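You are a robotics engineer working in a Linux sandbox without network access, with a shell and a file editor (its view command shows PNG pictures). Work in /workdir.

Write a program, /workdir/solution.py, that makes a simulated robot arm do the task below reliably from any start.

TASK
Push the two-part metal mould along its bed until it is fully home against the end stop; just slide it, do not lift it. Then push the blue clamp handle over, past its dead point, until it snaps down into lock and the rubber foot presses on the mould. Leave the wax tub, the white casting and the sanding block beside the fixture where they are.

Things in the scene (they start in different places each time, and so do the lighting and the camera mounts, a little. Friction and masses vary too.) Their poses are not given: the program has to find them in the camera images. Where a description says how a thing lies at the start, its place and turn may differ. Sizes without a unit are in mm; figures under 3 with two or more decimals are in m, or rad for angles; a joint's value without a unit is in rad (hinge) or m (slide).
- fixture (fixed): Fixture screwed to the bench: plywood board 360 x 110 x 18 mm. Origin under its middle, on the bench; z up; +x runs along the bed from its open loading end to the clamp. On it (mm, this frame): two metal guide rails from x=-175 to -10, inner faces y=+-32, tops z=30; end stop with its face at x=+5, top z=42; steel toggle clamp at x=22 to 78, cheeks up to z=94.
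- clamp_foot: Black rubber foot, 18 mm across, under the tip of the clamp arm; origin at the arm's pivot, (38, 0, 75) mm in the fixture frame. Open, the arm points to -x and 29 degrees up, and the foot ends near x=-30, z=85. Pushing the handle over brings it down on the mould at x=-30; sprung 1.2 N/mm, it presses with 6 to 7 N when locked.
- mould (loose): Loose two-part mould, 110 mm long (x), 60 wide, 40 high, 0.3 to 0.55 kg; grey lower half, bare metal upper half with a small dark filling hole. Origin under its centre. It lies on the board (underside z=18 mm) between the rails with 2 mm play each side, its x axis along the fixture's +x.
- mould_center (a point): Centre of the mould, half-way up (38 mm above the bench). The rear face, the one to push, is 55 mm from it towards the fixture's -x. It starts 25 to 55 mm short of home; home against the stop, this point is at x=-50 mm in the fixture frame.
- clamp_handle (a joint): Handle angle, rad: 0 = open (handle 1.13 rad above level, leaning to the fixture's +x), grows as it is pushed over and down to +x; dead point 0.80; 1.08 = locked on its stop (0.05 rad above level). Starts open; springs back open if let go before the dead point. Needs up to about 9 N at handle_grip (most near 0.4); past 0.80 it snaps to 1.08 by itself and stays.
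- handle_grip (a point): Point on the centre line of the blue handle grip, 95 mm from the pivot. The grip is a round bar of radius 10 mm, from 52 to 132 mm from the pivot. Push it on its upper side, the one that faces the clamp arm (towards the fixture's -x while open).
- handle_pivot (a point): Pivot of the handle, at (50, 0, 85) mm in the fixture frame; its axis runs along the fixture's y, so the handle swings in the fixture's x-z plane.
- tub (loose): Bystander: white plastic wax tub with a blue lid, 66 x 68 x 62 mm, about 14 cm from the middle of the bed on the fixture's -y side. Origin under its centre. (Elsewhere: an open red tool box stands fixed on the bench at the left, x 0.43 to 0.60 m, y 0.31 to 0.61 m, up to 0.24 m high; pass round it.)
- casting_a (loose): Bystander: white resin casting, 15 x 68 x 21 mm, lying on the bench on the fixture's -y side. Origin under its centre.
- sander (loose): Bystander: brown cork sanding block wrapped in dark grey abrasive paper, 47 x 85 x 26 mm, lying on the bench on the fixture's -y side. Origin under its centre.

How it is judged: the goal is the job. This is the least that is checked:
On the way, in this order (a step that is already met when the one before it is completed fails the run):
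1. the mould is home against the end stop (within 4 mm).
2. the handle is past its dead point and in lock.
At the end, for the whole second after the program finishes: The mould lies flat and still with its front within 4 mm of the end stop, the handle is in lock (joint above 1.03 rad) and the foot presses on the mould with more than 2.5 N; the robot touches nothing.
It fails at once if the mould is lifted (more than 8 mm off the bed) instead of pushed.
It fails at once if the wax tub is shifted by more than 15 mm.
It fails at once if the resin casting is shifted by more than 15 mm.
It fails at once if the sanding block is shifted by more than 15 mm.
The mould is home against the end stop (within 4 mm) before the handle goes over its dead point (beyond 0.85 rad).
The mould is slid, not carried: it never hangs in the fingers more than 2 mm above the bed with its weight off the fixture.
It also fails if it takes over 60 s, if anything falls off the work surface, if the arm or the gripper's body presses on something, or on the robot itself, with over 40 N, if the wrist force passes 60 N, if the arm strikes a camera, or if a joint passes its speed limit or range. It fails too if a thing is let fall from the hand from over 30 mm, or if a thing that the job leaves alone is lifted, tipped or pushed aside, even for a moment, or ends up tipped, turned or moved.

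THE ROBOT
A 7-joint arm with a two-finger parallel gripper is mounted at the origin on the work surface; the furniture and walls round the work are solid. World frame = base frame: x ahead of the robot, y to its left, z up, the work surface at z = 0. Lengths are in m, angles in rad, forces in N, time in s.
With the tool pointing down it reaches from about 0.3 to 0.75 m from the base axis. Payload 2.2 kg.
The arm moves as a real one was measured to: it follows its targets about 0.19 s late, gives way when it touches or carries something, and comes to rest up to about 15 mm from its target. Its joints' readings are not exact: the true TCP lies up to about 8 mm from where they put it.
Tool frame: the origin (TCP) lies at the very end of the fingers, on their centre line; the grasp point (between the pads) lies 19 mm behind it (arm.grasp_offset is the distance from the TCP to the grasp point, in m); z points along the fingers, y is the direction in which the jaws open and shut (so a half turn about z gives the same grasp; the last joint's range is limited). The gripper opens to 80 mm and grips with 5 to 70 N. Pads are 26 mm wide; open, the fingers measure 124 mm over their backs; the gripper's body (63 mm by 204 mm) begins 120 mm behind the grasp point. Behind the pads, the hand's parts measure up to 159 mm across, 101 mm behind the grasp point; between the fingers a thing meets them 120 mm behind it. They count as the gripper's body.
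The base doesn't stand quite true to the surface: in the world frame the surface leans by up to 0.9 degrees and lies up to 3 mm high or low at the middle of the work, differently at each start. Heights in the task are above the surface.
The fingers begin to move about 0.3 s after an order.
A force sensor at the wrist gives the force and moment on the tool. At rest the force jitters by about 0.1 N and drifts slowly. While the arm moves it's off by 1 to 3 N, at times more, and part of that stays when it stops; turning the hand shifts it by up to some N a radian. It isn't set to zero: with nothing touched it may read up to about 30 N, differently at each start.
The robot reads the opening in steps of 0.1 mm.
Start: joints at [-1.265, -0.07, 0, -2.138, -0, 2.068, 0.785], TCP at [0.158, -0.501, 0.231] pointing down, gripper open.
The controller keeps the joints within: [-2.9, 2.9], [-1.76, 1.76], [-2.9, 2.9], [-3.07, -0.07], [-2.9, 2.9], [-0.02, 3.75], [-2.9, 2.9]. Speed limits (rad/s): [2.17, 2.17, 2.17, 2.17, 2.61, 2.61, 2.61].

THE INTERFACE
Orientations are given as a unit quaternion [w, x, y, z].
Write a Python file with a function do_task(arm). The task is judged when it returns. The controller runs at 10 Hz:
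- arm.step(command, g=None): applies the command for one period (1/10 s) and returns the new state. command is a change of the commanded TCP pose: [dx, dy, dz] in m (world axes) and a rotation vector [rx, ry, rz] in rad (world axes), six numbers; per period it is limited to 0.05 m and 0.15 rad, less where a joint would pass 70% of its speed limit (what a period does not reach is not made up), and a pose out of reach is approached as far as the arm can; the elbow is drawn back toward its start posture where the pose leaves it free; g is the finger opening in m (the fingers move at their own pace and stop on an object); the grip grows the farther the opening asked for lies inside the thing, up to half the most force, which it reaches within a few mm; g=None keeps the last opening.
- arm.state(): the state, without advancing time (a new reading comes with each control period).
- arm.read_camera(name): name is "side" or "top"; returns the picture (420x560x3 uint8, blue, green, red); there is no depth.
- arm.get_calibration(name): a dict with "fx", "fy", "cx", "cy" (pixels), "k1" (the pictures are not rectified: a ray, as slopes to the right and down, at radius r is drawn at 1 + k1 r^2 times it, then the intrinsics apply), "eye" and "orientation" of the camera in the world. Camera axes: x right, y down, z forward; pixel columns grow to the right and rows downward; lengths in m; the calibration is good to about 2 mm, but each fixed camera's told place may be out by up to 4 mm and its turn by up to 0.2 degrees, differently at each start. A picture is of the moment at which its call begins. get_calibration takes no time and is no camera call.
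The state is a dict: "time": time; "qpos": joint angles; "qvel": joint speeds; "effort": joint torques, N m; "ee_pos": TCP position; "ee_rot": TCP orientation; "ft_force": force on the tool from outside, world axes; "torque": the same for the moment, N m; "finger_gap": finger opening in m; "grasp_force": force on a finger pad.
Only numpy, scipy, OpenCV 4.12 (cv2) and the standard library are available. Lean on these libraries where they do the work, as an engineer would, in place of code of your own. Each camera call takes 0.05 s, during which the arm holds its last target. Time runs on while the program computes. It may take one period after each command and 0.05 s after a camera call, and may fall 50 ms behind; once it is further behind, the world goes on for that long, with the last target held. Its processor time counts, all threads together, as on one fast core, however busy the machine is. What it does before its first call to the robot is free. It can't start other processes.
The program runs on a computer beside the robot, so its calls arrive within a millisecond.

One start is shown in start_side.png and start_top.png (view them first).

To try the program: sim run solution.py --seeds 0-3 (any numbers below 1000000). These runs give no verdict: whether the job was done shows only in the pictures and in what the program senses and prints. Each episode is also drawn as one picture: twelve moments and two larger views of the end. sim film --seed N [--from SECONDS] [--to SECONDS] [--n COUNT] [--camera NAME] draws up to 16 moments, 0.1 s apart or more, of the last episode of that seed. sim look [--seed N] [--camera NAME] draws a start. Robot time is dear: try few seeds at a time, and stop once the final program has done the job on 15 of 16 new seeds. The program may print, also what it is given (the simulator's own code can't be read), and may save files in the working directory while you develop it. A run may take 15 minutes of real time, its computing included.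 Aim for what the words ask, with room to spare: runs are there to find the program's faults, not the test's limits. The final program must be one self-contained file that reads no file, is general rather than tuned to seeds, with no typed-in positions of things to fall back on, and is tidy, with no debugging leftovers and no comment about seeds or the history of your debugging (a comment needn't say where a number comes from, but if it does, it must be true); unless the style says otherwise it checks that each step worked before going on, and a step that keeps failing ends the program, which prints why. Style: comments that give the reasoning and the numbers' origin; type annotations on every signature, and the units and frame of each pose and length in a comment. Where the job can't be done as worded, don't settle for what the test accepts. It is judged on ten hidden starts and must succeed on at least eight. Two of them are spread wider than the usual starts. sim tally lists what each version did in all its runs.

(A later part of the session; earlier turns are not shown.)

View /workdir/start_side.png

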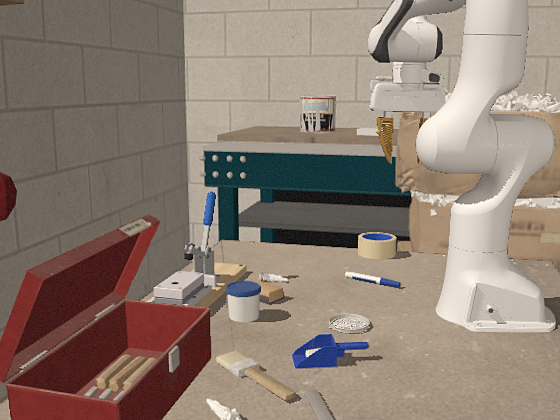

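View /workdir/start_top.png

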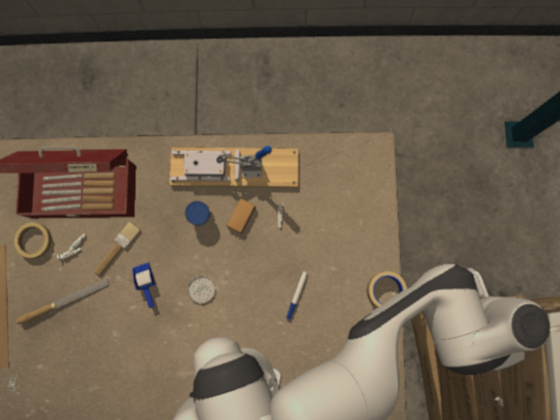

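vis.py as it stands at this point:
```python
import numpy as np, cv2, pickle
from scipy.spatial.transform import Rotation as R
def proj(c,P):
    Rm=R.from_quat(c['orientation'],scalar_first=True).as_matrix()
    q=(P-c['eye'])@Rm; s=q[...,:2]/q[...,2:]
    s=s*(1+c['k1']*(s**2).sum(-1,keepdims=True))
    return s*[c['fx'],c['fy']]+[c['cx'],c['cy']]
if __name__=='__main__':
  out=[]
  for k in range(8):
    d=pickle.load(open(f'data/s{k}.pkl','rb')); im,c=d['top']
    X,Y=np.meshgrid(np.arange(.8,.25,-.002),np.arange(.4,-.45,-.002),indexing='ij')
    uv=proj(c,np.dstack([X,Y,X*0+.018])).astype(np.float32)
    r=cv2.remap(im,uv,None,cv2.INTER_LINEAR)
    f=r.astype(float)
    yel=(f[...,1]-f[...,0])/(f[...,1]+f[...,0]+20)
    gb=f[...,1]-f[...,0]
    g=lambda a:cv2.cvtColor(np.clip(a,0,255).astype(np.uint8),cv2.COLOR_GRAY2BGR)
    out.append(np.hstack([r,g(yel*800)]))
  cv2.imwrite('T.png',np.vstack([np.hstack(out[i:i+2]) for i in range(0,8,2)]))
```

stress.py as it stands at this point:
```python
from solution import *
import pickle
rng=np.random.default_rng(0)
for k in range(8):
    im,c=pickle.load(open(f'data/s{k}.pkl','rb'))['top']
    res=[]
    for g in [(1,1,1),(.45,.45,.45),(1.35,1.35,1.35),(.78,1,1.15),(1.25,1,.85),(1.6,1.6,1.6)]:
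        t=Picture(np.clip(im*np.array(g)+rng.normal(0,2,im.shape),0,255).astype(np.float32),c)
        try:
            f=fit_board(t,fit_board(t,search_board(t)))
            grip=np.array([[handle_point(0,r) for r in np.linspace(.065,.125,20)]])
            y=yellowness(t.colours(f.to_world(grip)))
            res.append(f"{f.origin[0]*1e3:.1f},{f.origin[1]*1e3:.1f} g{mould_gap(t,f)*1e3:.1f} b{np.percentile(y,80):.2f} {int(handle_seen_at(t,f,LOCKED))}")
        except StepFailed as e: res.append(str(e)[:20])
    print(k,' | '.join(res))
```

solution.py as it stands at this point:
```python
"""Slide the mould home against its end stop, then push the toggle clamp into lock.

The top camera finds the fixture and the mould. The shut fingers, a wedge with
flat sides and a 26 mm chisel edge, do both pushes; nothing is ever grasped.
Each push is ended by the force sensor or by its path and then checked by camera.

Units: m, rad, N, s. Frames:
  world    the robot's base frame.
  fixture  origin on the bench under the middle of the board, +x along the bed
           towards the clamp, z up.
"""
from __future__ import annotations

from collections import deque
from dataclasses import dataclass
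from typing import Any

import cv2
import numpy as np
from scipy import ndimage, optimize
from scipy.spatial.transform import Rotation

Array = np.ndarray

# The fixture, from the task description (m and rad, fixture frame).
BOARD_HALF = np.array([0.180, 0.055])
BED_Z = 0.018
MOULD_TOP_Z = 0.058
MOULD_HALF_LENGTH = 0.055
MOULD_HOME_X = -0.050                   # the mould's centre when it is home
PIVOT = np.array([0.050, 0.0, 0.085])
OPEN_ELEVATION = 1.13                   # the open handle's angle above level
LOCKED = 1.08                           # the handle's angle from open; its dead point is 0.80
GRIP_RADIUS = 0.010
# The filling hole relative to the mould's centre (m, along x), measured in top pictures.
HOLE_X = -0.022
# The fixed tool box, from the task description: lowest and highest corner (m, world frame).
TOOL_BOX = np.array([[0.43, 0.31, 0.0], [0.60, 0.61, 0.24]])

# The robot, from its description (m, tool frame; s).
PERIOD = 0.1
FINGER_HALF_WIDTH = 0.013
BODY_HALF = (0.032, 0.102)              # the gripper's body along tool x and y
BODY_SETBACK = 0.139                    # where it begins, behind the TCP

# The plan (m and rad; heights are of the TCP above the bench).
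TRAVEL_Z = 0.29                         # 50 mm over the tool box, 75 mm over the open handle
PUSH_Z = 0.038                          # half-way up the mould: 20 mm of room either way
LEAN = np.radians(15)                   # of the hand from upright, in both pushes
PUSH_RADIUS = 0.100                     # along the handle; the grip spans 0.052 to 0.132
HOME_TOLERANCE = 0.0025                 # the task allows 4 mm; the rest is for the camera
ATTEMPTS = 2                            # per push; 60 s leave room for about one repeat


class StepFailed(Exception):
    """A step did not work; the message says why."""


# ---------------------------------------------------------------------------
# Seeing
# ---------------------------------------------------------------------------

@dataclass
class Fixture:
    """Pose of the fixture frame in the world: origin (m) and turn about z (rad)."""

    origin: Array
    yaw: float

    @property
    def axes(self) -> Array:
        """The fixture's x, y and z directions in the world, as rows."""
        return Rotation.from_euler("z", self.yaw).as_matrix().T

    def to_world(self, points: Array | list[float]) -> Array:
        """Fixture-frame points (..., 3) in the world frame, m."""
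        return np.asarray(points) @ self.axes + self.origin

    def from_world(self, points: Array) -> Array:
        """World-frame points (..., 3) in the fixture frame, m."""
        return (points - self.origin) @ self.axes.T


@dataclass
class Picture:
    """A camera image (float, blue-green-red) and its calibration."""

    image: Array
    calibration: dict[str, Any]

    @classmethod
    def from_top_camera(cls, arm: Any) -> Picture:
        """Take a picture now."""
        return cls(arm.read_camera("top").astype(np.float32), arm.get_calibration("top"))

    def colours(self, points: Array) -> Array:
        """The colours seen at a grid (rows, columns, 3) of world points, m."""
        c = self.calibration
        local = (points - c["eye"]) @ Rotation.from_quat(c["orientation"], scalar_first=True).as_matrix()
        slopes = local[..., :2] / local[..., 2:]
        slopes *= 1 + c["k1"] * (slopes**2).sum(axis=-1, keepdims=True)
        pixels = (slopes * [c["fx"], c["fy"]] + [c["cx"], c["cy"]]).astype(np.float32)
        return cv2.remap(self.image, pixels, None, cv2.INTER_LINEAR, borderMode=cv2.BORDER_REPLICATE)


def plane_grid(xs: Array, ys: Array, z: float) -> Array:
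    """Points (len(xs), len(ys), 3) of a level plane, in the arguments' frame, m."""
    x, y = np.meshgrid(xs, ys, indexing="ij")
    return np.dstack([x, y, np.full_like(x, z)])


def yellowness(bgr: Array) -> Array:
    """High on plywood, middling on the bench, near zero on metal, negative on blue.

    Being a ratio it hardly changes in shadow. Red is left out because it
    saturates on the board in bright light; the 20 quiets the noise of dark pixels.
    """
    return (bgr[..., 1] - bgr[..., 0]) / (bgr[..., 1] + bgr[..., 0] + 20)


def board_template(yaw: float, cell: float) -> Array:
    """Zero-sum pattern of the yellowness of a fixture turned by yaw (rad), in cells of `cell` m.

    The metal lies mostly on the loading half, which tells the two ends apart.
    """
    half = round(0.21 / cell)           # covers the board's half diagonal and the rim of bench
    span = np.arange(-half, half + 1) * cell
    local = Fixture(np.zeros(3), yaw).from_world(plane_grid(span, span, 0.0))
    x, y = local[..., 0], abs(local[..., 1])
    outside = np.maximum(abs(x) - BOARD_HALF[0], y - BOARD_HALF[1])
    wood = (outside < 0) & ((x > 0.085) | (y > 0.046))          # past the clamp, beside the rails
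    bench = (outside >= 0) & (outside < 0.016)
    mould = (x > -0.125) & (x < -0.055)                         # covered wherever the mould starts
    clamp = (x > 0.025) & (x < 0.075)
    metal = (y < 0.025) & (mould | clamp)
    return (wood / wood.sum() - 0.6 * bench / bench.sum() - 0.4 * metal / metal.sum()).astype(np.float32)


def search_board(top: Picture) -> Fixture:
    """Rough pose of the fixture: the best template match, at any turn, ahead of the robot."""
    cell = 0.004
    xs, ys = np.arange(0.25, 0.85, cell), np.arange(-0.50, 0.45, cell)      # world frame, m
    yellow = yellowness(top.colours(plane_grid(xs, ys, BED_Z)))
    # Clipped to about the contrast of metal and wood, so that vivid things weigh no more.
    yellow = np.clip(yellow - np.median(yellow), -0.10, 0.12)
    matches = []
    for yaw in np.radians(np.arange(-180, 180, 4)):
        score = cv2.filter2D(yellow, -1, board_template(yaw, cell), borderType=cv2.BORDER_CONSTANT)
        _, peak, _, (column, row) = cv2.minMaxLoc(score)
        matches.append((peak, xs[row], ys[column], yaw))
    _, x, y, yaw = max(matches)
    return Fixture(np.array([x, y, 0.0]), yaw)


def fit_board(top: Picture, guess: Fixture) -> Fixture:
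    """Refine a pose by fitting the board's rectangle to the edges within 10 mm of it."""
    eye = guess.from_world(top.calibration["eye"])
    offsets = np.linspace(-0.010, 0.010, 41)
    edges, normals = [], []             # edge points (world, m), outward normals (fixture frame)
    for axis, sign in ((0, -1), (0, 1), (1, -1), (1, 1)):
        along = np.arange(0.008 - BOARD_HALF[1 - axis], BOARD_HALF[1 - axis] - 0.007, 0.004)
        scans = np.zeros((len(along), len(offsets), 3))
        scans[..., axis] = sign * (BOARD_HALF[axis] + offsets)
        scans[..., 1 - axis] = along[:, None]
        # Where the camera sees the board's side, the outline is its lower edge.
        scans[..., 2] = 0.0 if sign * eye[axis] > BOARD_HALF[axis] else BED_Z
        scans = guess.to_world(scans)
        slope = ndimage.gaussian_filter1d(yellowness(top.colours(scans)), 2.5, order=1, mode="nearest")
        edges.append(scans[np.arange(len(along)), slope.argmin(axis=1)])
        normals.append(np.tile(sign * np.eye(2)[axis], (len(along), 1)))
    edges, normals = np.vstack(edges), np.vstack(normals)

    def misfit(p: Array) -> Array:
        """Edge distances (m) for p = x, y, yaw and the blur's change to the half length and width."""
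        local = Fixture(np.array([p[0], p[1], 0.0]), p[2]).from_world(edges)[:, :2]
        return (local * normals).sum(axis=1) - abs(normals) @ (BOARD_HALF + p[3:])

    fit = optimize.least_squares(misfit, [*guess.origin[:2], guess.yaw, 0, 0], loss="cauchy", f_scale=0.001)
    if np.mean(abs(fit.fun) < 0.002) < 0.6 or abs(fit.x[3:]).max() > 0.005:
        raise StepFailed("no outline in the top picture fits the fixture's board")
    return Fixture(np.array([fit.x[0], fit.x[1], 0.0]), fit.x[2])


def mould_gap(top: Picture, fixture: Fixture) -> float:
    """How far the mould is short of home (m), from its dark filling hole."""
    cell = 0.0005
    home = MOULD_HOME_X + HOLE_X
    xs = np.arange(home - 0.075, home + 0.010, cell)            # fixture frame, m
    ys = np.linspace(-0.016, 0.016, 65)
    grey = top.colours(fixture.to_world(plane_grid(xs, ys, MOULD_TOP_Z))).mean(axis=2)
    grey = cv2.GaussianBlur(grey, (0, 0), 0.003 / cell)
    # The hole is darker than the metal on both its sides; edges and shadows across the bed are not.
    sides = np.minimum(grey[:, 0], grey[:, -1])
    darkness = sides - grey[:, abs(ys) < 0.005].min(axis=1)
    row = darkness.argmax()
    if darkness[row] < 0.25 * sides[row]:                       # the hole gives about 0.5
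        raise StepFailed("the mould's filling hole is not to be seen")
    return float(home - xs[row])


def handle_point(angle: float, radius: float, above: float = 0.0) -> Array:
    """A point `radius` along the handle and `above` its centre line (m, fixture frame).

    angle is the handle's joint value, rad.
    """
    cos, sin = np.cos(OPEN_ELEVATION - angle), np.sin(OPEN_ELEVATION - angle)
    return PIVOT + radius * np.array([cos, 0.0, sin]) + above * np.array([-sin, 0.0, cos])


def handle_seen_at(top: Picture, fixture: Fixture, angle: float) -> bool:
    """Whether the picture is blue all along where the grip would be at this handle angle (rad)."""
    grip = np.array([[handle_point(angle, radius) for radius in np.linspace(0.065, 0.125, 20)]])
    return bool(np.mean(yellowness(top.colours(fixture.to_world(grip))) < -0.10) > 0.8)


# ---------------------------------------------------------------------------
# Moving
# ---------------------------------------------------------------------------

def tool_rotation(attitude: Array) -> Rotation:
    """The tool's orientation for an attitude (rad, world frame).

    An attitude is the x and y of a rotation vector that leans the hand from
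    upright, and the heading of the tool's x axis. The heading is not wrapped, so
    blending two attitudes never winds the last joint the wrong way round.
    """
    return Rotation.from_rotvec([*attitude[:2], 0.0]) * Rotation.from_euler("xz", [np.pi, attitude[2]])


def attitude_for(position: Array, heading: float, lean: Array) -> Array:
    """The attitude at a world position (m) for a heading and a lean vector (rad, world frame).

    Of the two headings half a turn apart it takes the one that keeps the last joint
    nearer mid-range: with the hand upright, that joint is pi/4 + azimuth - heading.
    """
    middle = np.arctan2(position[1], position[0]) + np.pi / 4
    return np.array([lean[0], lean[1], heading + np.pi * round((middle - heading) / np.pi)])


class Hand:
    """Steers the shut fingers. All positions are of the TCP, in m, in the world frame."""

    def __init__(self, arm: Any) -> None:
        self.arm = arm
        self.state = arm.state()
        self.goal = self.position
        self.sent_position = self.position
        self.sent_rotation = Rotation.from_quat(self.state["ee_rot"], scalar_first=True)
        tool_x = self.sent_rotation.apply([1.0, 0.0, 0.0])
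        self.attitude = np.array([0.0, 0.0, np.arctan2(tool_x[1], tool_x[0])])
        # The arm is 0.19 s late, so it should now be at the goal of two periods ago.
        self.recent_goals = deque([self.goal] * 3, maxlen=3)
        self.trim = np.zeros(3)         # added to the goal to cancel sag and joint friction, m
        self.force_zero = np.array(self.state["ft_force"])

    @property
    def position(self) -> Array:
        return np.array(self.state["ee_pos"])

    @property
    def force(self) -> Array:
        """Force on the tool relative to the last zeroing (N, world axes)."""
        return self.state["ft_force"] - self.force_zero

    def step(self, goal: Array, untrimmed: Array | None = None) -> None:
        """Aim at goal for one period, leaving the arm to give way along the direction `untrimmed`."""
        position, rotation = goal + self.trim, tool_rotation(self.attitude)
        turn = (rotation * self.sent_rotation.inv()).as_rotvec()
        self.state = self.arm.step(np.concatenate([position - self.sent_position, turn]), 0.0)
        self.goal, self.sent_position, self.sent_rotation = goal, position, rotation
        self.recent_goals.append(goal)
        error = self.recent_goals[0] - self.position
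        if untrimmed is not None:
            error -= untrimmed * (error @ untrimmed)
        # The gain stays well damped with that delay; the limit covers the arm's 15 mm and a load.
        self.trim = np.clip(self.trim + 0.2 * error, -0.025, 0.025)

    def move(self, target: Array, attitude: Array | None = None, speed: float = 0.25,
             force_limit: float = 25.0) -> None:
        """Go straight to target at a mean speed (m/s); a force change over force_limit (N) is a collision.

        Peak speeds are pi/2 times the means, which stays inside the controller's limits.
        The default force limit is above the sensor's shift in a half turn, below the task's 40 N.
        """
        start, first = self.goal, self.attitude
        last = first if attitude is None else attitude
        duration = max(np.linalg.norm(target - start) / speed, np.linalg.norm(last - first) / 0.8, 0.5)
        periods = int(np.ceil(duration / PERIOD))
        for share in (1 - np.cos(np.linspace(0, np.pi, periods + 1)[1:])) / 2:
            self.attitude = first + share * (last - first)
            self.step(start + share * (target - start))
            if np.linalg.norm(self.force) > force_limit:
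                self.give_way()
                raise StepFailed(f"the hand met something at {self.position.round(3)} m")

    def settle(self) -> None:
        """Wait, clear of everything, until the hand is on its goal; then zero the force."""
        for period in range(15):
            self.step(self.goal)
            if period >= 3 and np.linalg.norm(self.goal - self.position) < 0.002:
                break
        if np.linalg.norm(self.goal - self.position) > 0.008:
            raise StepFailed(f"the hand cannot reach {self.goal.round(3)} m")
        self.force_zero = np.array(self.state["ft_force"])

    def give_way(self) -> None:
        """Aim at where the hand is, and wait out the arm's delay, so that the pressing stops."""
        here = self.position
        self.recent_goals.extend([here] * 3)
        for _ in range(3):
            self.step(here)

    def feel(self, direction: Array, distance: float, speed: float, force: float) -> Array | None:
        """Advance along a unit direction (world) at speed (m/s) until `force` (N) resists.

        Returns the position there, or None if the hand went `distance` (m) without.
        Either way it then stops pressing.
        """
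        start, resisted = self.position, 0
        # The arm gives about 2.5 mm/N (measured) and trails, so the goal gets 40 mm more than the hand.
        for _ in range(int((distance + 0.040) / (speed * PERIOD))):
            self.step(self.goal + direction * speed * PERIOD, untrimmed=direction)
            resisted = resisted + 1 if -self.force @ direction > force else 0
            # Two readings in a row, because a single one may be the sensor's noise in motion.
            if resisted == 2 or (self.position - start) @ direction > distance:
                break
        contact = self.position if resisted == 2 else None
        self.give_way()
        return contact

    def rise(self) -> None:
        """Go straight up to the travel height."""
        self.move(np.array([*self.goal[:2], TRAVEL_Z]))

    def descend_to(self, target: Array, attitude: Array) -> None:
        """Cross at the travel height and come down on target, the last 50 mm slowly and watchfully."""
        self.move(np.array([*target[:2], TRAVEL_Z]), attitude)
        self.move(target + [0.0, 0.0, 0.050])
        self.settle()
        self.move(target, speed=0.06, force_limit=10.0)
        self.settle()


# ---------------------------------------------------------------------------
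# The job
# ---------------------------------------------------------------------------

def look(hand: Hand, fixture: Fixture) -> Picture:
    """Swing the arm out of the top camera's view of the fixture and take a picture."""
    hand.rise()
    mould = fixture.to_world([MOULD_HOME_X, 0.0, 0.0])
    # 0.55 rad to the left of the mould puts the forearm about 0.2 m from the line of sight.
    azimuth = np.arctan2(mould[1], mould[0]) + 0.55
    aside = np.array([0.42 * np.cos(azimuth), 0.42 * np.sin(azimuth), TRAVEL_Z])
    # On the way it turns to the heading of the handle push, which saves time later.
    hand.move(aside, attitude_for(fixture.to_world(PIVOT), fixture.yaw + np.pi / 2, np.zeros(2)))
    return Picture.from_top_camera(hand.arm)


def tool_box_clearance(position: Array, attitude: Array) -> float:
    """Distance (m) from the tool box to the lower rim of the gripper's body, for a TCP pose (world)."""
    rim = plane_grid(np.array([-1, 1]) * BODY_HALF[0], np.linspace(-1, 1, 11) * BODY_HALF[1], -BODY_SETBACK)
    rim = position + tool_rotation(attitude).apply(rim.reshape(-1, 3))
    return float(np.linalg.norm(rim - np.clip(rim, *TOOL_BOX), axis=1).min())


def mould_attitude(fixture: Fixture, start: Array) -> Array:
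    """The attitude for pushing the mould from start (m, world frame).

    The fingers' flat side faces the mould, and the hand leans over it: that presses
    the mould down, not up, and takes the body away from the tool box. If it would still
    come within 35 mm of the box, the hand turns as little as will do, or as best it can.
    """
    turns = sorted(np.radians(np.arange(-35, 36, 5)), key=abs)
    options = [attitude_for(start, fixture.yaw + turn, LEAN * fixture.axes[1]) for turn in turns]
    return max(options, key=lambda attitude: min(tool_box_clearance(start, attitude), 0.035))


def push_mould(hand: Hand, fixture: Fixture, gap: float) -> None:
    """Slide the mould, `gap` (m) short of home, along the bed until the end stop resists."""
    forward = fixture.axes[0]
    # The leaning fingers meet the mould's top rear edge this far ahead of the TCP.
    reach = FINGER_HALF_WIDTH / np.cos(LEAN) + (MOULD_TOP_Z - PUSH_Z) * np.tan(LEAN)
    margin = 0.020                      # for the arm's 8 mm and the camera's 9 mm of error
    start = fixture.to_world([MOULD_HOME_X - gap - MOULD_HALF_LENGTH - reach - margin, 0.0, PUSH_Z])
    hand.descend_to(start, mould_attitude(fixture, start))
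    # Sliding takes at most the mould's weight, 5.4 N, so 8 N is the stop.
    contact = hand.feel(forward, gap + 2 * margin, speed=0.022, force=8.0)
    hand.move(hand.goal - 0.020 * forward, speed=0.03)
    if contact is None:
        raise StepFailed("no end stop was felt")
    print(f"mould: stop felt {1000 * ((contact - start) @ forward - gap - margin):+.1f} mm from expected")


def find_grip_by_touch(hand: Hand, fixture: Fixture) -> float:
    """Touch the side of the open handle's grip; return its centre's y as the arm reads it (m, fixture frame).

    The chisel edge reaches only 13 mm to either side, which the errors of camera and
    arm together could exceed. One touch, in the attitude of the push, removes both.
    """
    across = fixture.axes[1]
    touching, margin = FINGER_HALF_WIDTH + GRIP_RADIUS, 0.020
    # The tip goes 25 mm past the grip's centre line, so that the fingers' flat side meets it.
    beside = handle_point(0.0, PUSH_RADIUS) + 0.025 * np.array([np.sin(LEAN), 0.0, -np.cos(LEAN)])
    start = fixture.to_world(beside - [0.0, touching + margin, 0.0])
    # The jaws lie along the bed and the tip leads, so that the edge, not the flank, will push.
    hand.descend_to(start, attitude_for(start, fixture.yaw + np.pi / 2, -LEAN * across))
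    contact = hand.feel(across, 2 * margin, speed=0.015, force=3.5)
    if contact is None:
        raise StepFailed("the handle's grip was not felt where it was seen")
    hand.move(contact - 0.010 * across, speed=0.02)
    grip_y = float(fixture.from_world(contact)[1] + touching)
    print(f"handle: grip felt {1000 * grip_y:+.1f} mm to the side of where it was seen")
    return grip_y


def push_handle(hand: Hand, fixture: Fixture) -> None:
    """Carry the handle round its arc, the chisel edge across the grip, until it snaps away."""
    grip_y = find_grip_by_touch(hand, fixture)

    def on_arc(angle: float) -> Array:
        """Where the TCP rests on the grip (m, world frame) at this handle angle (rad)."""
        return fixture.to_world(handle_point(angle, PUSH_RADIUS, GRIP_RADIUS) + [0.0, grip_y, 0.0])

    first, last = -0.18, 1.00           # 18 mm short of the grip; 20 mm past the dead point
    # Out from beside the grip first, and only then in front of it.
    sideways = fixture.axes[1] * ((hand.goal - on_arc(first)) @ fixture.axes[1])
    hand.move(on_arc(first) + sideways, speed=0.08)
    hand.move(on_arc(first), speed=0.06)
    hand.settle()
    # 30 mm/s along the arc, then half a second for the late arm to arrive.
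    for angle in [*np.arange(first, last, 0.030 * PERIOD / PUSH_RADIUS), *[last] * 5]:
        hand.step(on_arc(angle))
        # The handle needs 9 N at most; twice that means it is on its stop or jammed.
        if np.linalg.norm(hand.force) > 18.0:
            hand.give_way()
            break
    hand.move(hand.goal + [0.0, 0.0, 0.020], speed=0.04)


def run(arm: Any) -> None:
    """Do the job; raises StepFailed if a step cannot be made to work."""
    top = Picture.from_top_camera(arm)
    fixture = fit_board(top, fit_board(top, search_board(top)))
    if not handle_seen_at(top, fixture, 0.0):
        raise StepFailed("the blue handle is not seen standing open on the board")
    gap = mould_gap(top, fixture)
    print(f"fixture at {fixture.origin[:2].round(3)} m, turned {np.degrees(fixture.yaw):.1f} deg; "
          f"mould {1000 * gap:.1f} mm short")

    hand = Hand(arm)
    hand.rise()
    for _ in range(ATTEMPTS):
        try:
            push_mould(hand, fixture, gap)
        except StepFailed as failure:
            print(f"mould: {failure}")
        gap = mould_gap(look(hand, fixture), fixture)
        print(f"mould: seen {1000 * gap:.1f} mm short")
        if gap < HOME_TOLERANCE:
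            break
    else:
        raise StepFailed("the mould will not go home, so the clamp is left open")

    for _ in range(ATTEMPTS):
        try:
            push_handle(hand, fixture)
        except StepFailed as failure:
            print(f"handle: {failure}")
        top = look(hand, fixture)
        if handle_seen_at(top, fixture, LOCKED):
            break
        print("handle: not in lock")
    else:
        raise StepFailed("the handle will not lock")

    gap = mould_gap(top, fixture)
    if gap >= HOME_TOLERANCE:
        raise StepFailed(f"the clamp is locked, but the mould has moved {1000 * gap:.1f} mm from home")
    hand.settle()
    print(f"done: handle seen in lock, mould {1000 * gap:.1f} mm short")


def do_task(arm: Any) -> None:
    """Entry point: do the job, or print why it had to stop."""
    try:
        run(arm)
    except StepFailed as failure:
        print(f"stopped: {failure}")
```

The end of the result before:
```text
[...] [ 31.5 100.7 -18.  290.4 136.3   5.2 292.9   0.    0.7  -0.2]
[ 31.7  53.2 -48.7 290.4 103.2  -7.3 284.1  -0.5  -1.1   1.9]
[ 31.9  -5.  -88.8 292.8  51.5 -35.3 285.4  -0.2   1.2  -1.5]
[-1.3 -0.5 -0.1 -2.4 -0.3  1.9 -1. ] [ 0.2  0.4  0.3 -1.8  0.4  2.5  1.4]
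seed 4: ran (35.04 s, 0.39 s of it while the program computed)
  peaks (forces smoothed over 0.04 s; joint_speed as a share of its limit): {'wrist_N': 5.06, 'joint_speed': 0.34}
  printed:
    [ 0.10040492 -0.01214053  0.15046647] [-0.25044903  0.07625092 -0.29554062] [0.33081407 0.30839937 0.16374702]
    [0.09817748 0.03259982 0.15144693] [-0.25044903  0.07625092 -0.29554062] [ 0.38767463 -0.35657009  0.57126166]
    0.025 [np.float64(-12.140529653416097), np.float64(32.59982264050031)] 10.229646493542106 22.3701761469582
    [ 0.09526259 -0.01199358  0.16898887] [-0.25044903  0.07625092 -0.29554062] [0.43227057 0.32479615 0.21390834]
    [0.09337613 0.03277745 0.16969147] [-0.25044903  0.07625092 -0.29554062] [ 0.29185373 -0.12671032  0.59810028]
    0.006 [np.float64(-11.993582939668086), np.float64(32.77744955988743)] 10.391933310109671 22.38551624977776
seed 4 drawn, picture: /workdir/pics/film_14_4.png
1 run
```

```bash
cd /workdir; python3 - <<'E'
s=open('solution.py').read()
def rep(a,b):
    global s
    assert s.count(a)==1,a
    s=s.replace(a,b)
rep("touching, margin = FINGER_HALF_WIDTH + GRIP_RADIUS, 0.020","touching = FINGER_HALF_WIDTH + GRIP_RADIUS\n    margin = 0.025                      # those errors, 17 mm at worst, and the hand's sway on the way down")
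rep("hand.move(contact - 0.010 * across, speed=0.02)","hand.move(contact - 0.015 * across, speed=0.025)")
rep("first, last = -0.18, 1.00           # 18 mm short of the grip; 20 mm past the dead point","first, last = -0.22, 1.02           # rad: 22 mm short of the grip, 22 mm past the dead point")
rep("fixture.to_world(grip))) < -0.10) > 0.8)","fixture.to_world(grip))) < 0.0) > 0.8)")
rep('''    @property
    def position(self) -> Array:
''','''    @property
    def position(self) -> Array:
        """The TCP as the joints read it (m, world frame)."""
''')
rep('''        self.goal = self.position
''','''        self.goal = self.position
        # arm.step takes changes, so the pose commanded so far is kept here.
''')
open('solution.py','w').write(s)
E
python3 stress.py | cut -c1-200; sim run solution.py --seeds 100-103
```

```text
0 489.5,-128.5 g30.0 b-0.27 0 | 489.7,-128.0 g30.0 b-0.24 0 | 489.6,-128.3 g30.0 b-0.28 0 | 489.6,-128.2 g30.0 b-0.17 0 | 489.5,-128.3 g30.0 b-0.36 0 | 489.9,-128.6 g30.0 b-0.28 0
1 528.1,-84.5 g44.5 b-0.23 0 | 528.1,-84.3 g44.0 b-0.19 0 | 528.1,-84.6 g44.5 b-0.24 0 | 528.1,-84.4 g44.5 b-0.12 0 | 528.1,-84.6 g44.5 b-0.32 0 | 528.5,-84.6 g44.5 b-0.25 0
2 548.7,-36.5 g37.0 b-0.28 0 | 548.8,-36.2 g36.5 b-0.24 0 | 548.7,-36.6 g37.0 b-0.28 0 | 548.7,-36.7 g37.0 b-0.17 0 | 548.4,-37.0 g37.5 b-0.37 0 | 549.0,-36.6 g37.0 b-0.29 0
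3 480.0,-66.7 g51.0 b-0.26 0 | 480.2,-66.9 g51.5 b-0.24 0 | 480.1,-66.5 g51.0 b-0.28 0 | 480.0,-66.5 g51.0 b-0.16 0 | 480.0,-66.5 g51.0 b-0.35 0 | 480.0,-66.7 g51.5 b-0.28 0
4 545.3,-160.9 g36.5 b-0.26 0 | 545.5,-161.0 g36.5 b-0.21 0 | 545.2,-161.0 g37.0 b-0.26 0 | 545.2,-161.4 g37.0 b-0.15 0 | 545.2,-161.0 g36.5 b-0.35 0 | no outline in the to
5 478.4,39.4 g53.0 b-0.26 0 | 478.6,39.1 g53.5 b-0.22 0 | 478.5,39.6 g53.0 b-0.27 0 | 478.4,39.3 g53.0 b-0.15 0 | 478.4,39.5 g53.0 b-0.36 0 | 478.7,39.4 g53.0 b-0.26 0
6 524.8,-54.1 g25.5 b-0.17 0 | 524.8,-53.3 g24.5 b-0.15 0 | 524.7,-54.0 g25.5 b-0.19 0 | 524.7,-53.8 g25.0 b-0.07 0 | 524.6,-54.2 g25.5 b-0.28 0 | 524.7,-54.2 g25.5 b-0.18 0
7 524.8,58.3 g46.0 b-0.28 0 | 524.9,58.0 g46.0 b-0.25 0 | 524.7,58.0 g46.0 b-0.30 0 | 525.0,58.2 g46.0 b-0.19 0 | 524.8,58.1 g46.0 b-0.37 0 | 524.9,58.1 g46.0 b-0.31 0
seed 100: ran (36.58 s, 1.23 s of it while the program computed)
  peaks (forces smoothed over 0.04 s; joint_speed as a share of its limit): {'wrist_N': 9.84, 'joint_speed': 0.6}
  printed:
    fixture at [ 0.502 -0.002] m, turned -108.3 deg; mould 26.0 mm short
    mould: stop felt -6.4 mm from expected
    mould: seen 0.5 mm short
    handle: grip felt +6.5 mm to the side of where it was seen
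    done: handle seen in lock, mould 0.5 mm short
seed 101: ran (38.08 s, 0.62 s of it while the program computed)
  peaks (forces smoothed over 0.04 s; joint_speed as a share of its limit): {'wrist_N': 10.45, 'joint_speed': 0.6}
  printed:
    fixture at [ 0.497 -0.031] m, turned -86.2 deg; mould 46.0 mm short
    mould: stop felt +3.8 mm from expected
    mould: seen -0.0 mm short
    handle: grip felt +0.2 mm to the side of where it was seen
    done: handle seen in lock, mould -0.0 mm short
seed 102: ran (37.36 s, 1.21 s of it while the program computed)
  peaks (forces smoothed over 0.04 s; joint_speed as a share of its limit): {'wrist_N': 10.39, 'joint_speed': 0.6}
  printed:
    fixture at [ 0.537 -0.133] m, turned -98.3 deg; mould 34.0 mm short
    mould: stop felt +7.7 mm from expected
    mould: seen -1.0 mm short
    handle: grip felt +0.4 mm to the side of where it was seen
    done: handle seen in lock, mould -1.0 mm short
seed 103: ran (39.17 s, 1.02 s of it while the program computed)
  peaks (forces smoothed over 0.04 s; joint_speed as a share of its limit): {'wrist_N': 9.72, 'joint_speed': 0.59}
  printed:
    fixture at [ 0.453 -0.039] m, turned -75.6 deg; mould 28.5 mm short
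    mould: stop felt +13.2 mm from expected
    mould: seen -0.5 mm short
    handle: grip felt +0.1 mm to the side of where it was seen
    done: handle seen in lock, mould -0.5 mm short
seed 100 drawn, picture: /workdir/pics/film_18_100.png
seed 101 drawn, picture: /workdir/pics/film_18_101.png
seed 102 drawn, picture: /workdir/pics/film_18_102.png
seed 103 drawn, picture: /workdir/pics/film_18_103.png
4 run
```

```bash
cd /workdir; sim film --seed 103 --from 7 --to 33 --n 16 --camera side
```

View /workdir/pics/film_18_103.png

```text
picture: /workdir/pics/part_0_103.png
```

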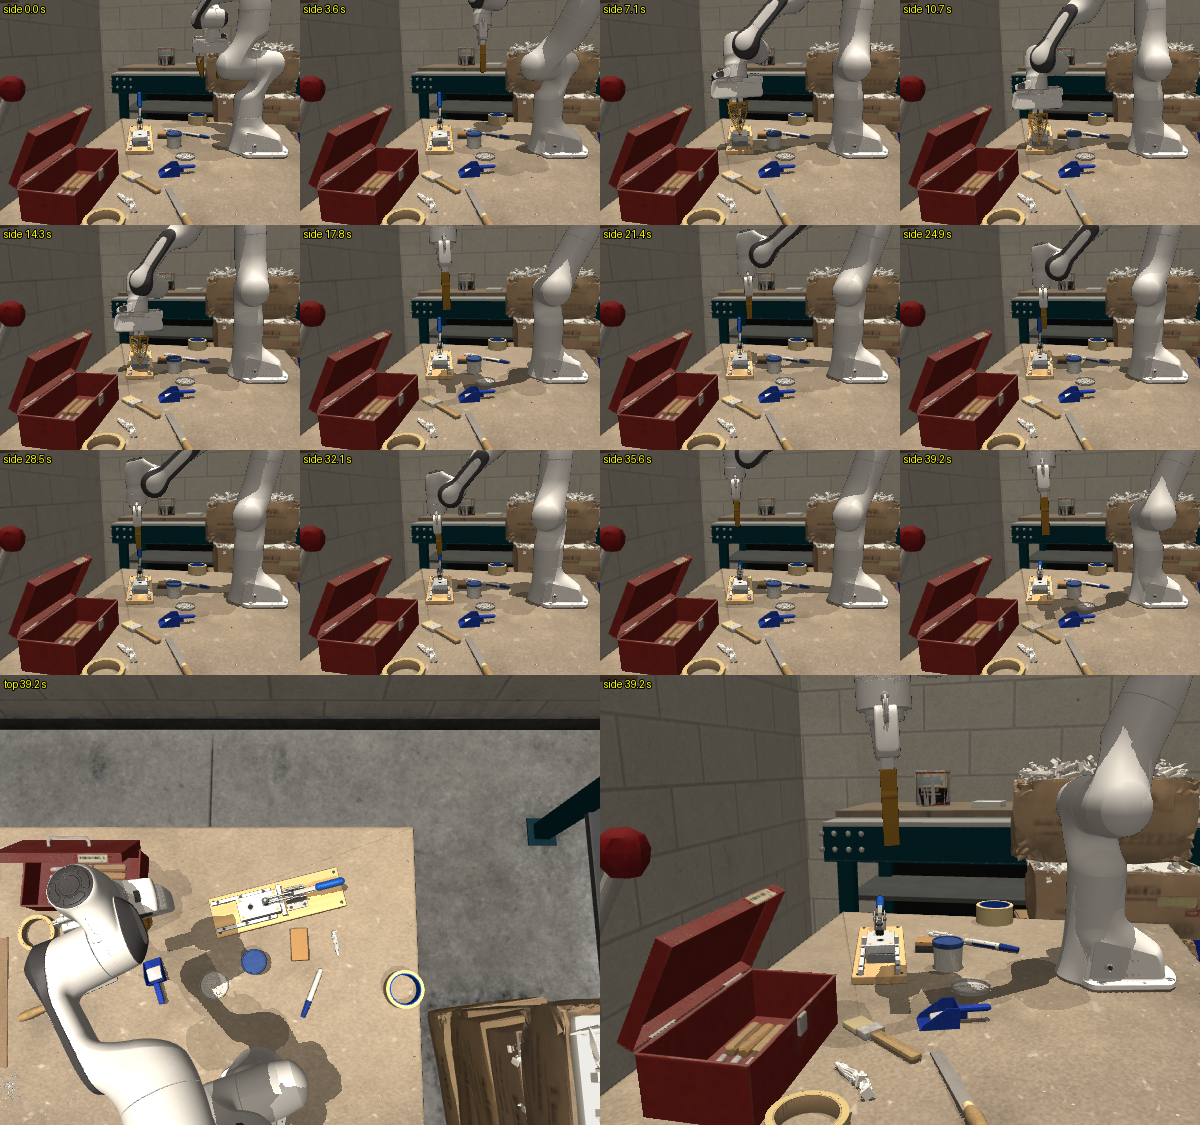

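```bash
cd /workdir; python3 - <<'E'
s=open('solution.py').read()
a='''    contact = hand.feel(forward, gap + 2 * margin, speed=0.022, force=8.0)'''
assert a in s
s=s.replace(a,'''    # It is sought up to 30 mm past where it should be, since height errors add through the lean.
    contact = hand.feel(forward, margin + gap + 0.030, speed=0.022, force=8.0)''')
open('solution.py','w').write(s)
E
python3 - <<'E'
import sys; sys.path.insert(0,'/workdir')
from solution import *
for x,y in((.55,.06),(.58,.10),(.58,.13),(.44,.12)):
  for yaw in(-120,-105,-90,-75,-60):
    f=Fixture(np.array([x,y,0]),np.radians(yaw)); st=f.to_world([-.199,0,PUSH_Z]); a=mould_attitude(f,st)
    print(x,y,yaw,round((np.degrees(a[2])-yaw+90)%180-90),round(tool_box_clearance(st,a)*1e3),st.round(3), 'q7',round(np.arctan2(st[1],st[0])+np.pi/4-a[2],2))
E
cat solution.py > e3.py; cat >> e3.py <<'E'

def mould_attitude(fixture,start): return attitude_for(start, fixture.yaw - np.radians(35), LEAN * fixture.axes[1])
_hp=handle_point;_ph=push_handle;_n=[0]
def push_handle(h,f):
    global handle_point
    _n[0]+=1
    if _n[0]==1: handle_point=lambda a,r,ab=0.:_hp(min(a,.4),r,ab)
    _ph(h,f); handle_point=_hp
E
sim run e3.py --seeds 2
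```

```text
0.55 0.06 -120 5 37 [0.65  0.232 0.038] q7 -0.01
0.55 0.06 -105 0 36 [0.602 0.252 0.038] q7 -0.13
0.55 0.06 -90 0 56 [0.55  0.259 0.038] q7 -0.35
0.55 0.06 -75 0 36 [0.498 0.252 0.038] q7 -0.58
0.55 0.06 -60 -5 37 [0.45  0.232 0.038] q7 -0.75
0.58 0.1 -120 30 36 [0.679 0.272 0.038] q7 -0.4
0.58 0.1 -105 30 26 [0.632 0.292 0.038] q7 -0.61
0.58 0.1 -90 0 16 [0.58  0.299 0.038] q7 -0.31
0.58 0.1 -75 -15 21 [0.528 0.292 0.038] q7 -0.28
0.58 0.1 -60 -30 36 [0.48  0.272 0.038] q7 -0.27
0.58 0.13 -120 35 12 [0.679 0.302 0.038] q7 -0.45
0.58 0.13 -105 0 0 [0.632 0.322 0.038] q7 -0.05
0.58 0.13 -90 0 0 [0.58  0.329 0.038] q7 -0.27
0.58 0.13 -75 0 0 [0.528 0.322 0.038] q7 -0.5
0.58 0.13 -60 -30 6 [0.48  0.302 0.038] q7 -0.22
0.44 0.12 -120 30 16 [0.54  0.292 0.038] q7 -0.29
0.44 0.12 -105 15 1 [0.492 0.312 0.038] q7 -0.22
0.44 0.12 -90 0 0 [0.44  0.319 0.038] q7 -0.16
0.44 0.12 -75 -35 10 [0.388 0.312 0.038] q7 0.24
0.44 0.12 -60 -35 23 [0.34  0.292 0.038] q7 0.01
seed 2: ran (50.91 s, 0.41 s of it while the program computed)
  peaks (forces smoothed over 0.04 s; joint_speed as a share of its limit): {'wrist_N': 9.26, 'joint_speed': 0.65}
  printed:
    fixture at [ 0.549 -0.037] m, turned -106.5 deg; mould 37.0 mm short
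    mould: stop felt -2.1 mm from expected
    mould: seen -0.0 mm short
    handle: grip felt +1.3 mm to the side of where it was seen
    handle: not in lock
    handle: grip felt +1.5 mm to the side of where it was seen
    done: handle seen in lock, mould -0.0 mm short
seed 2 drawn, picture: /workdir/pics/film_19_2.png
1 run
```

```bash
cd /workdir; sim run solution.py --seeds 200-203 | grep -v -e printed -e drawn;  sim run solution.py --seeds 204-207 | grep -v -e printed -e drawn
```

```text
seed 200: ran (36.34 s, 0.59 s of it while the program computed)
  peaks (forces smoothed over 0.04 s; joint_speed as a share of its limit): {'wrist_N': 9.2, 'joint_speed': 0.59}
    fixture at [0.468 0.038] m, turned -102.9 deg; mould 38.0 mm short
    mould: stop felt -4.0 mm from expected
    mould: seen 0.5 mm short
    handle: grip felt +2.9 mm to the side of where it was seen
    done: handle seen in lock, mould 0.5 mm short
seed 201: ran (36.53 s, 0.58 s of it while the program computed)
  peaks (forces smoothed over 0.04 s; joint_speed as a share of its limit): {'wrist_N': 9.86, 'joint_speed': 0.6}
    fixture at [ 0.561 -0.131] m, turned -86.5 deg; mould 33.5 mm short
    mould: stop felt +7.7 mm from expected
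    mould: seen -1.0 mm short
    handle: grip felt +2.2 mm to the side of where it was seen
    done: handle seen in lock, mould -1.0 mm short
seed 202: ran (37.18 s, 0.73 s of it while the program computed)
  peaks (forces smoothed over 0.04 s; joint_speed as a share of its limit): {'wrist_N': 9.27, 'joint_speed': 0.59}
    fixture at [ 0.51  -0.216] m, turned -82.4 deg; mould 45.0 mm short
    mould: stop felt +4.6 mm from expected
    mould: seen -1.0 mm short
    handle: grip felt +0.2 mm to the side of where it was seen
    done: handle seen in lock, mould -1.0 mm short
seed 203: ran (37.61 s, 0.96 s of it while the program computed)
  peaks (forces smoothed over 0.04 s; joint_speed as a share of its limit): {'wrist_N': 9.91, 'joint_speed': 0.6}
    fixture at [0.48  0.006] m, turned -100.6 deg; mould 46.0 mm short
    mould: stop felt +5.4 mm from expected
    mould: seen -1.0 mm short
    handle: grip felt +4.5 mm to the side of where it was seen
    done: handle seen in lock, mould 1.5 mm short
4 run
seed 204: ran (36.97 s, 0.72 s of it while the program computed)
  peaks (forces smoothed over 0.04 s; joint_speed as a share of its limit): {'wrist_N': 9.08, 'joint_speed': 0.6}
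    fixture at [ 0.511 -0.014] m, turned -101.2 deg; mould 54.5 mm short
    mould: stop felt -1.3 mm from expected
    mould: seen -0.0 mm short
    handle: grip felt -0.3 mm to the side of where it was seen
    done: handle seen in lock, mould -0.0 mm short
seed 205: ran (36.7 s, 0.65 s of it while the program computed)
  peaks (forces smoothed over 0.04 s; joint_speed as a share of its limit): {'wrist_N': 9.16, 'joint_speed': 0.6}
    fixture at [ 0.545 -0.023] m, turned -102.3 deg; mould 42.5 mm short
    mould: stop felt +1.1 mm from expected
    mould: seen -0.0 mm short
    handle: grip felt +4.0 mm to the side of where it was seen
    done: handle seen in lock, mould -0.0 mm short
seed 206: ran (36.96 s, 0.71 s of it while the program computed)
  peaks (forces smoothed over 0.04 s; joint_speed as a share of its limit): {'wrist_N': 10.45, 'joint_speed': 0.6}
    fixture at [ 0.495 -0.128] m, turned -97.0 deg; mould 27.5 mm short
    mould: stop felt +2.0 mm from expected
    mould: seen -0.5 mm short
    handle: grip felt +3.6 mm to the side of where it was seen
    done: handle seen in lock, mould -0.5 mm short
seed 207: ran (37.49 s, 0.64 s of it while the program computed)
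  peaks (forces smoothed over 0.04 s; joint_speed as a share of its limit): {'wrist_N': 10.58, 'joint_speed': 0.59}
    fixture at [ 0.497 -0.087] m, turned -86.7 deg; mould 30.5 mm short
    mould: stop felt +2.0 mm from expected
    mould: seen 0.5 mm short
    handle: grip felt +7.7 mm to the side of where it was seen
    done: handle seen in lock, mould 0.5 mm short
4 run
```

```bash
cd /workdir; cat solution.py devtail.py > dev.py; sim run dev.py --seeds 203 | tail -8; python3 - <<'E'
from solution import *
import pickle,glob
L,pics,c=pickle.load(open(glob.glob('data/log_480_[567].pkl')[0],'rb'))
t=Picture(pics[0].astype(np.float32),c);f=fit_board(t,fit_board(t,search_board(t)))
o=[]
for p in pics:
    t=Picture(p.astype(np.float32),c);print(mould_gap(t,f))
    g=t.colours(f.to_world(plane_grid(np.arange(-.18,.05,.0002),np.arange(-.05,.05,.0003),.058))).transpose(1,0,2).astype(np.uint8).copy()
    for x in(-.105,-.072,.005): cv2.line(g,(int((x+.18)/.0002),0),(int((x+.18)/.0002),400),(0,0,255))
    o.append(g)
cv2.imwrite('T.png',np.vstack(o))
E
```

View /workdir/T.png

```text
    fixture at [0.48  0.006] m, turned -100.6 deg; mould 46.0 mm short
    mould: stop felt +5.5 mm from expected
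    mould: seen -1.0 mm short
    handle: grip felt +4.4 mm to the side of where it was seen
    done: handle seen in lock, mould 1.5 mm short
    /workdir/data/log_480_6.pkl
seed 203 drawn, picture: /workdir/pics/film_28_203.png
1 run
0.045999999999999985
-0.0010000000000000564
0.0014999999999999458
```

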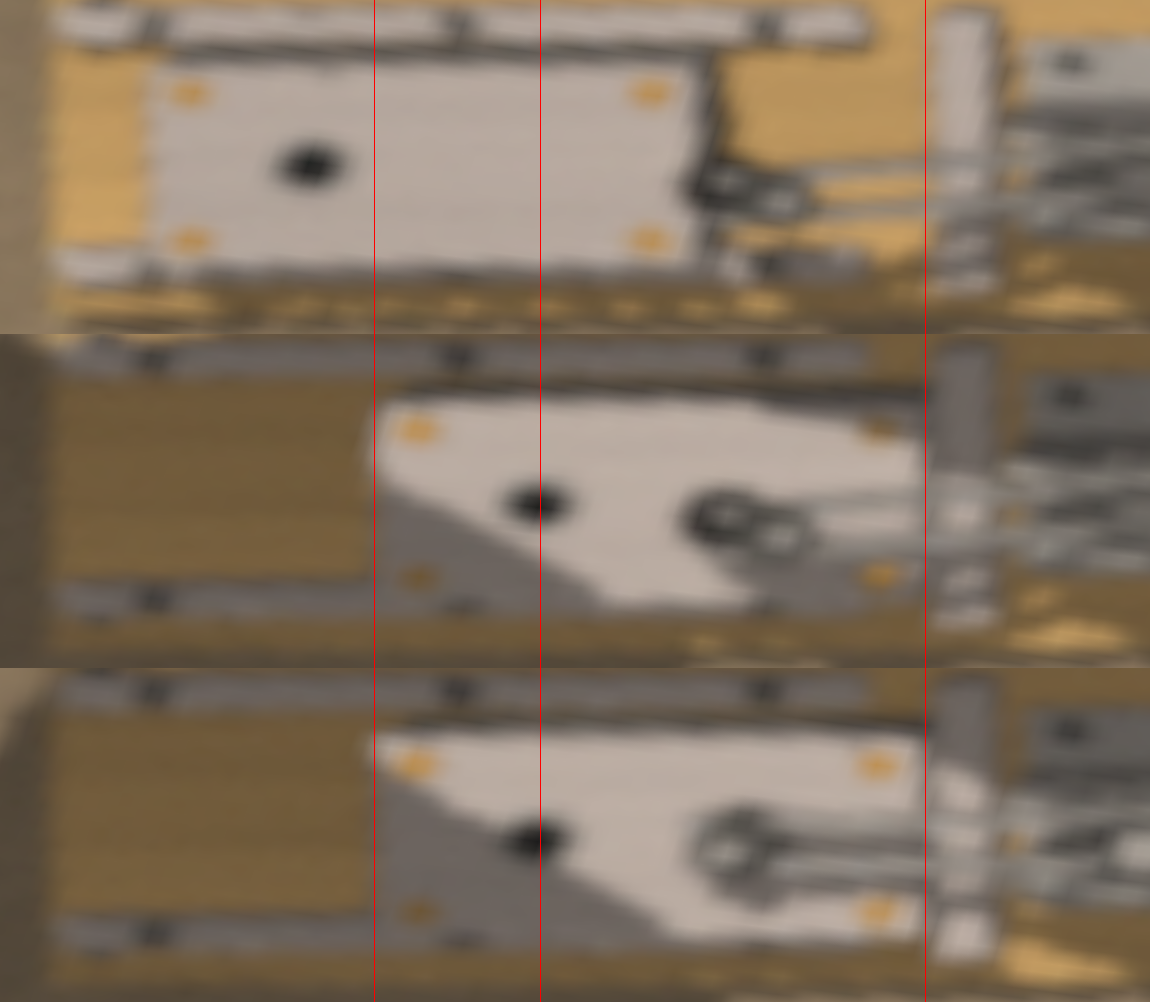

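```bash
cd /workdir; cp solution.py old.py; python3 - <<'E'
s=open('solution.py').read()
i=s.index('    cell = 0.0005\n    home'); j=s.index('def handle_point')
s=s[:i]+'''    cell = 0.0005
    home = MOULD_HOME_X + HOLE_X
    xs = np.arange(home - 0.085, home + 0.020, cell)            # fixture frame, m
    ys = np.arange(-0.020, 0.020, cell)
    grey = top.colours(fixture.to_world(plane_grid(xs, ys, MOULD_TOP_Z))).mean(axis=2)
    grey = cv2.GaussianBlur(grey, (0, 0), 0.001 / cell)
    # A closing fills dark things shorter than its 20 mm. Only a spot is filled both along
    # and across the bed; edges and the arm's shadow, which may cross the hole, are kept.
    length = round(0.020 / cell)
    without_hole = np.minimum(ndimage.grey_closing(grey, size=(length, 1)),
                              ndimage.grey_closing(grey, size=(1, length)))
    darkness = (1 - grey / (without_hole + 1))[:, abs(ys) < 0.006].max(axis=1)
    row = darkness.argmax()
    if darkness[row] < 0.35:                                    # the hole gives about 0.7
        raise StepFailed("the mould's filling hole is not to be seen")
    core = (darkness > 0.7 * darkness[row]) & (abs(xs - xs[row]) < 0.008)
    return float(home - np.average(xs[core], weights=darkness[core]))


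'''+s[j:]
open('solution.py','w').write(s)
E
cat > sh.py <<'E'
import solution as N, old as O, pickle,glob,numpy as np,cv2
from vis import proj
rng=np.random.default_rng(1)
sets=[]
for k in range(8):
    im,c=pickle.load(open(f'data/s{k}.pkl','rb'))['top'];sets.append(([im],c))
for f in glob.glob('data/log*'):
    L,p,c=pickle.load(open(f,'rb'));sets.append((p,c))
E={N:[],O:[]}
for pics,c in sets:
    t=N.Picture(pics[0].astype(np.float32),c);f=N.fit_board(t,N.fit_board(t,N.search_board(t)))
    print([(round(O.mould_gap(N.Picture(p.astype(np.float32),c),f)*1e3,1),round(N.mould_gap(N.Picture(p.astype(np.float32),c),f)*1e3,1)) for p in pics])
    p=pics[-1].astype(np.float32); g=N.mould_gap(N.Picture(p,c),f); uv=proj(c,f.to_world([-.072-g,0,.058]))
    V,U=np.mgrid[:420,:560]
    for i in range(40):
        a=rng.uniform(0,6.3);d=(U-uv[0])*np.cos(a)+(V-uv[1])*np.sin(a)-rng.uniform(-6,6)
        m=(d>0) if i%2 else (abs(d)<rng.uniform(2,6))
        q=p*cv2.GaussianBlur(1-.45*m.astype(np.float32),(0,0),.8)[...,None]
        for M in E:
            try:E[M].append((M.mould_gap(N.Picture(q,c),f)-g)*1e3)
            except M.StepFailed:E[M].append(np.nan)
for M in E:e=np.abs(E[M]);print(M.__name__,np.isnan(e).sum(),len(e),np.nanpercentile(e,[50,95,99,100]))
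E
python3 sh.py; python3 stress.py
```

```text
[(30.0, 30.0)]
[(44.5, 44.5)]
[(37.0, 37.0)]
[(51.0, 51.4)]
[(37.0, 36.8)]
[(53.0, 52.8)]
[(25.5, 25.5)]
[(46.0, 46.0)]
[(37.0, 36.8), (0.5, 0.3), (0.5, 0.3)]
[(46.0, 46.0), (-0.5, -0.3), (-0.5, -0.3)]
[(44.5, 44.5), (-1.0, -0.8), (-1.0, -0.8)]
[(46.0, 45.8), (-1.0, 0.3), (1.5, 1.2)]
[(53.0, 52.8), (-0.5, -0.7), (-0.5, -0.7)]
solution 2 520 [0.20472757 1.23807544 1.49783504 1.94677538]
old 23 520 [ 0.73903139 15.41730528 37.51127511 75.77836093]
0 489.5,-128.5 g30.2 b-0.27 0 | 489.7,-128.0 g29.7 b-0.24 0 | 489.6,-128.3 g30.0 b-0.28 0 | 489.6,-128.2 g30.0 b-0.17 0 | 489.5,-128.3 g30.0 b-0.36 0 | 489.9,-128.6 g30.2 b-0.28 0
1 528.1,-84.5 g44.5 b-0.23 0 | 528.1,-84.3 g44.2 b-0.19 0 | 528.1,-84.6 g44.5 b-0.24 0 | 528.1,-84.4 g44.5 b-0.12 0 | 528.1,-84.6 g44.7 b-0.32 0 | 528.5,-84.6 g44.7 b-0.25 0
2 548.7,-36.5 g36.8 b-0.28 0 | 548.8,-36.2 g36.5 b-0.24 0 | 548.7,-36.6 g37.0 b-0.28 0 | 548.7,-36.7 g37.2 b-0.17 0 | 548.4,-37.0 g37.5 b-0.37 0 | 549.0,-36.6 g37.0 b-0.29 0
3 480.0,-66.7 g51.2 b-0.26 0 | 480.2,-66.9 g51.7 b-0.24 0 | 480.1,-66.5 g51.2 b-0.28 0 | 480.0,-66.5 g51.0 b-0.16 0 | 480.0,-66.5 g51.0 b-0.35 0 | 480.0,-66.7 g51.5 b-0.28 0
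4 545.3,-160.9 g36.7 b-0.26 0 | 545.5,-161.0 g36.7 b-0.21 0 | 545.2,-161.0 g36.7 b-0.26 0 | 545.2,-161.4 g37.2 b-0.15 0 | 545.2,-161.0 g36.7 b-0.35 0 | no outline in the to
5 478.4,39.4 g53.0 b-0.26 0 | 478.6,39.1 g53.0 b-0.22 0 | 478.5,39.6 g52.8 b-0.27 0 | 478.4,39.3 g52.8 b-0.15 0 | 478.4,39.5 g52.8 b-0.36 0 | 478.7,39.4 g52.8 b-0.26 0
6 524.8,-54.1 g25.3 b-0.17 0 | 524.8,-53.3 g24.5 b-0.15 0 | 524.7,-54.0 g25.3 b-0.19 0 | 524.7,-53.8 g25.0 b-0.07 0 | 524.6,-54.2 g25.5 b-0.28 0 | 524.7,-54.2 g25.3 b-0.18 0
7 524.8,58.3 g46.0 b-0.28 0 | 524.9,58.0 g46.3 b-0.25 0 | 524.7,58.0 g46.1 b-0.30 0 | 525.0,58.2 g46.0 b-0.19 0 | 524.8,58.1 g46.0 b-0.37 0 | 524.9,58.1 g46.0 b-0.31 0
```

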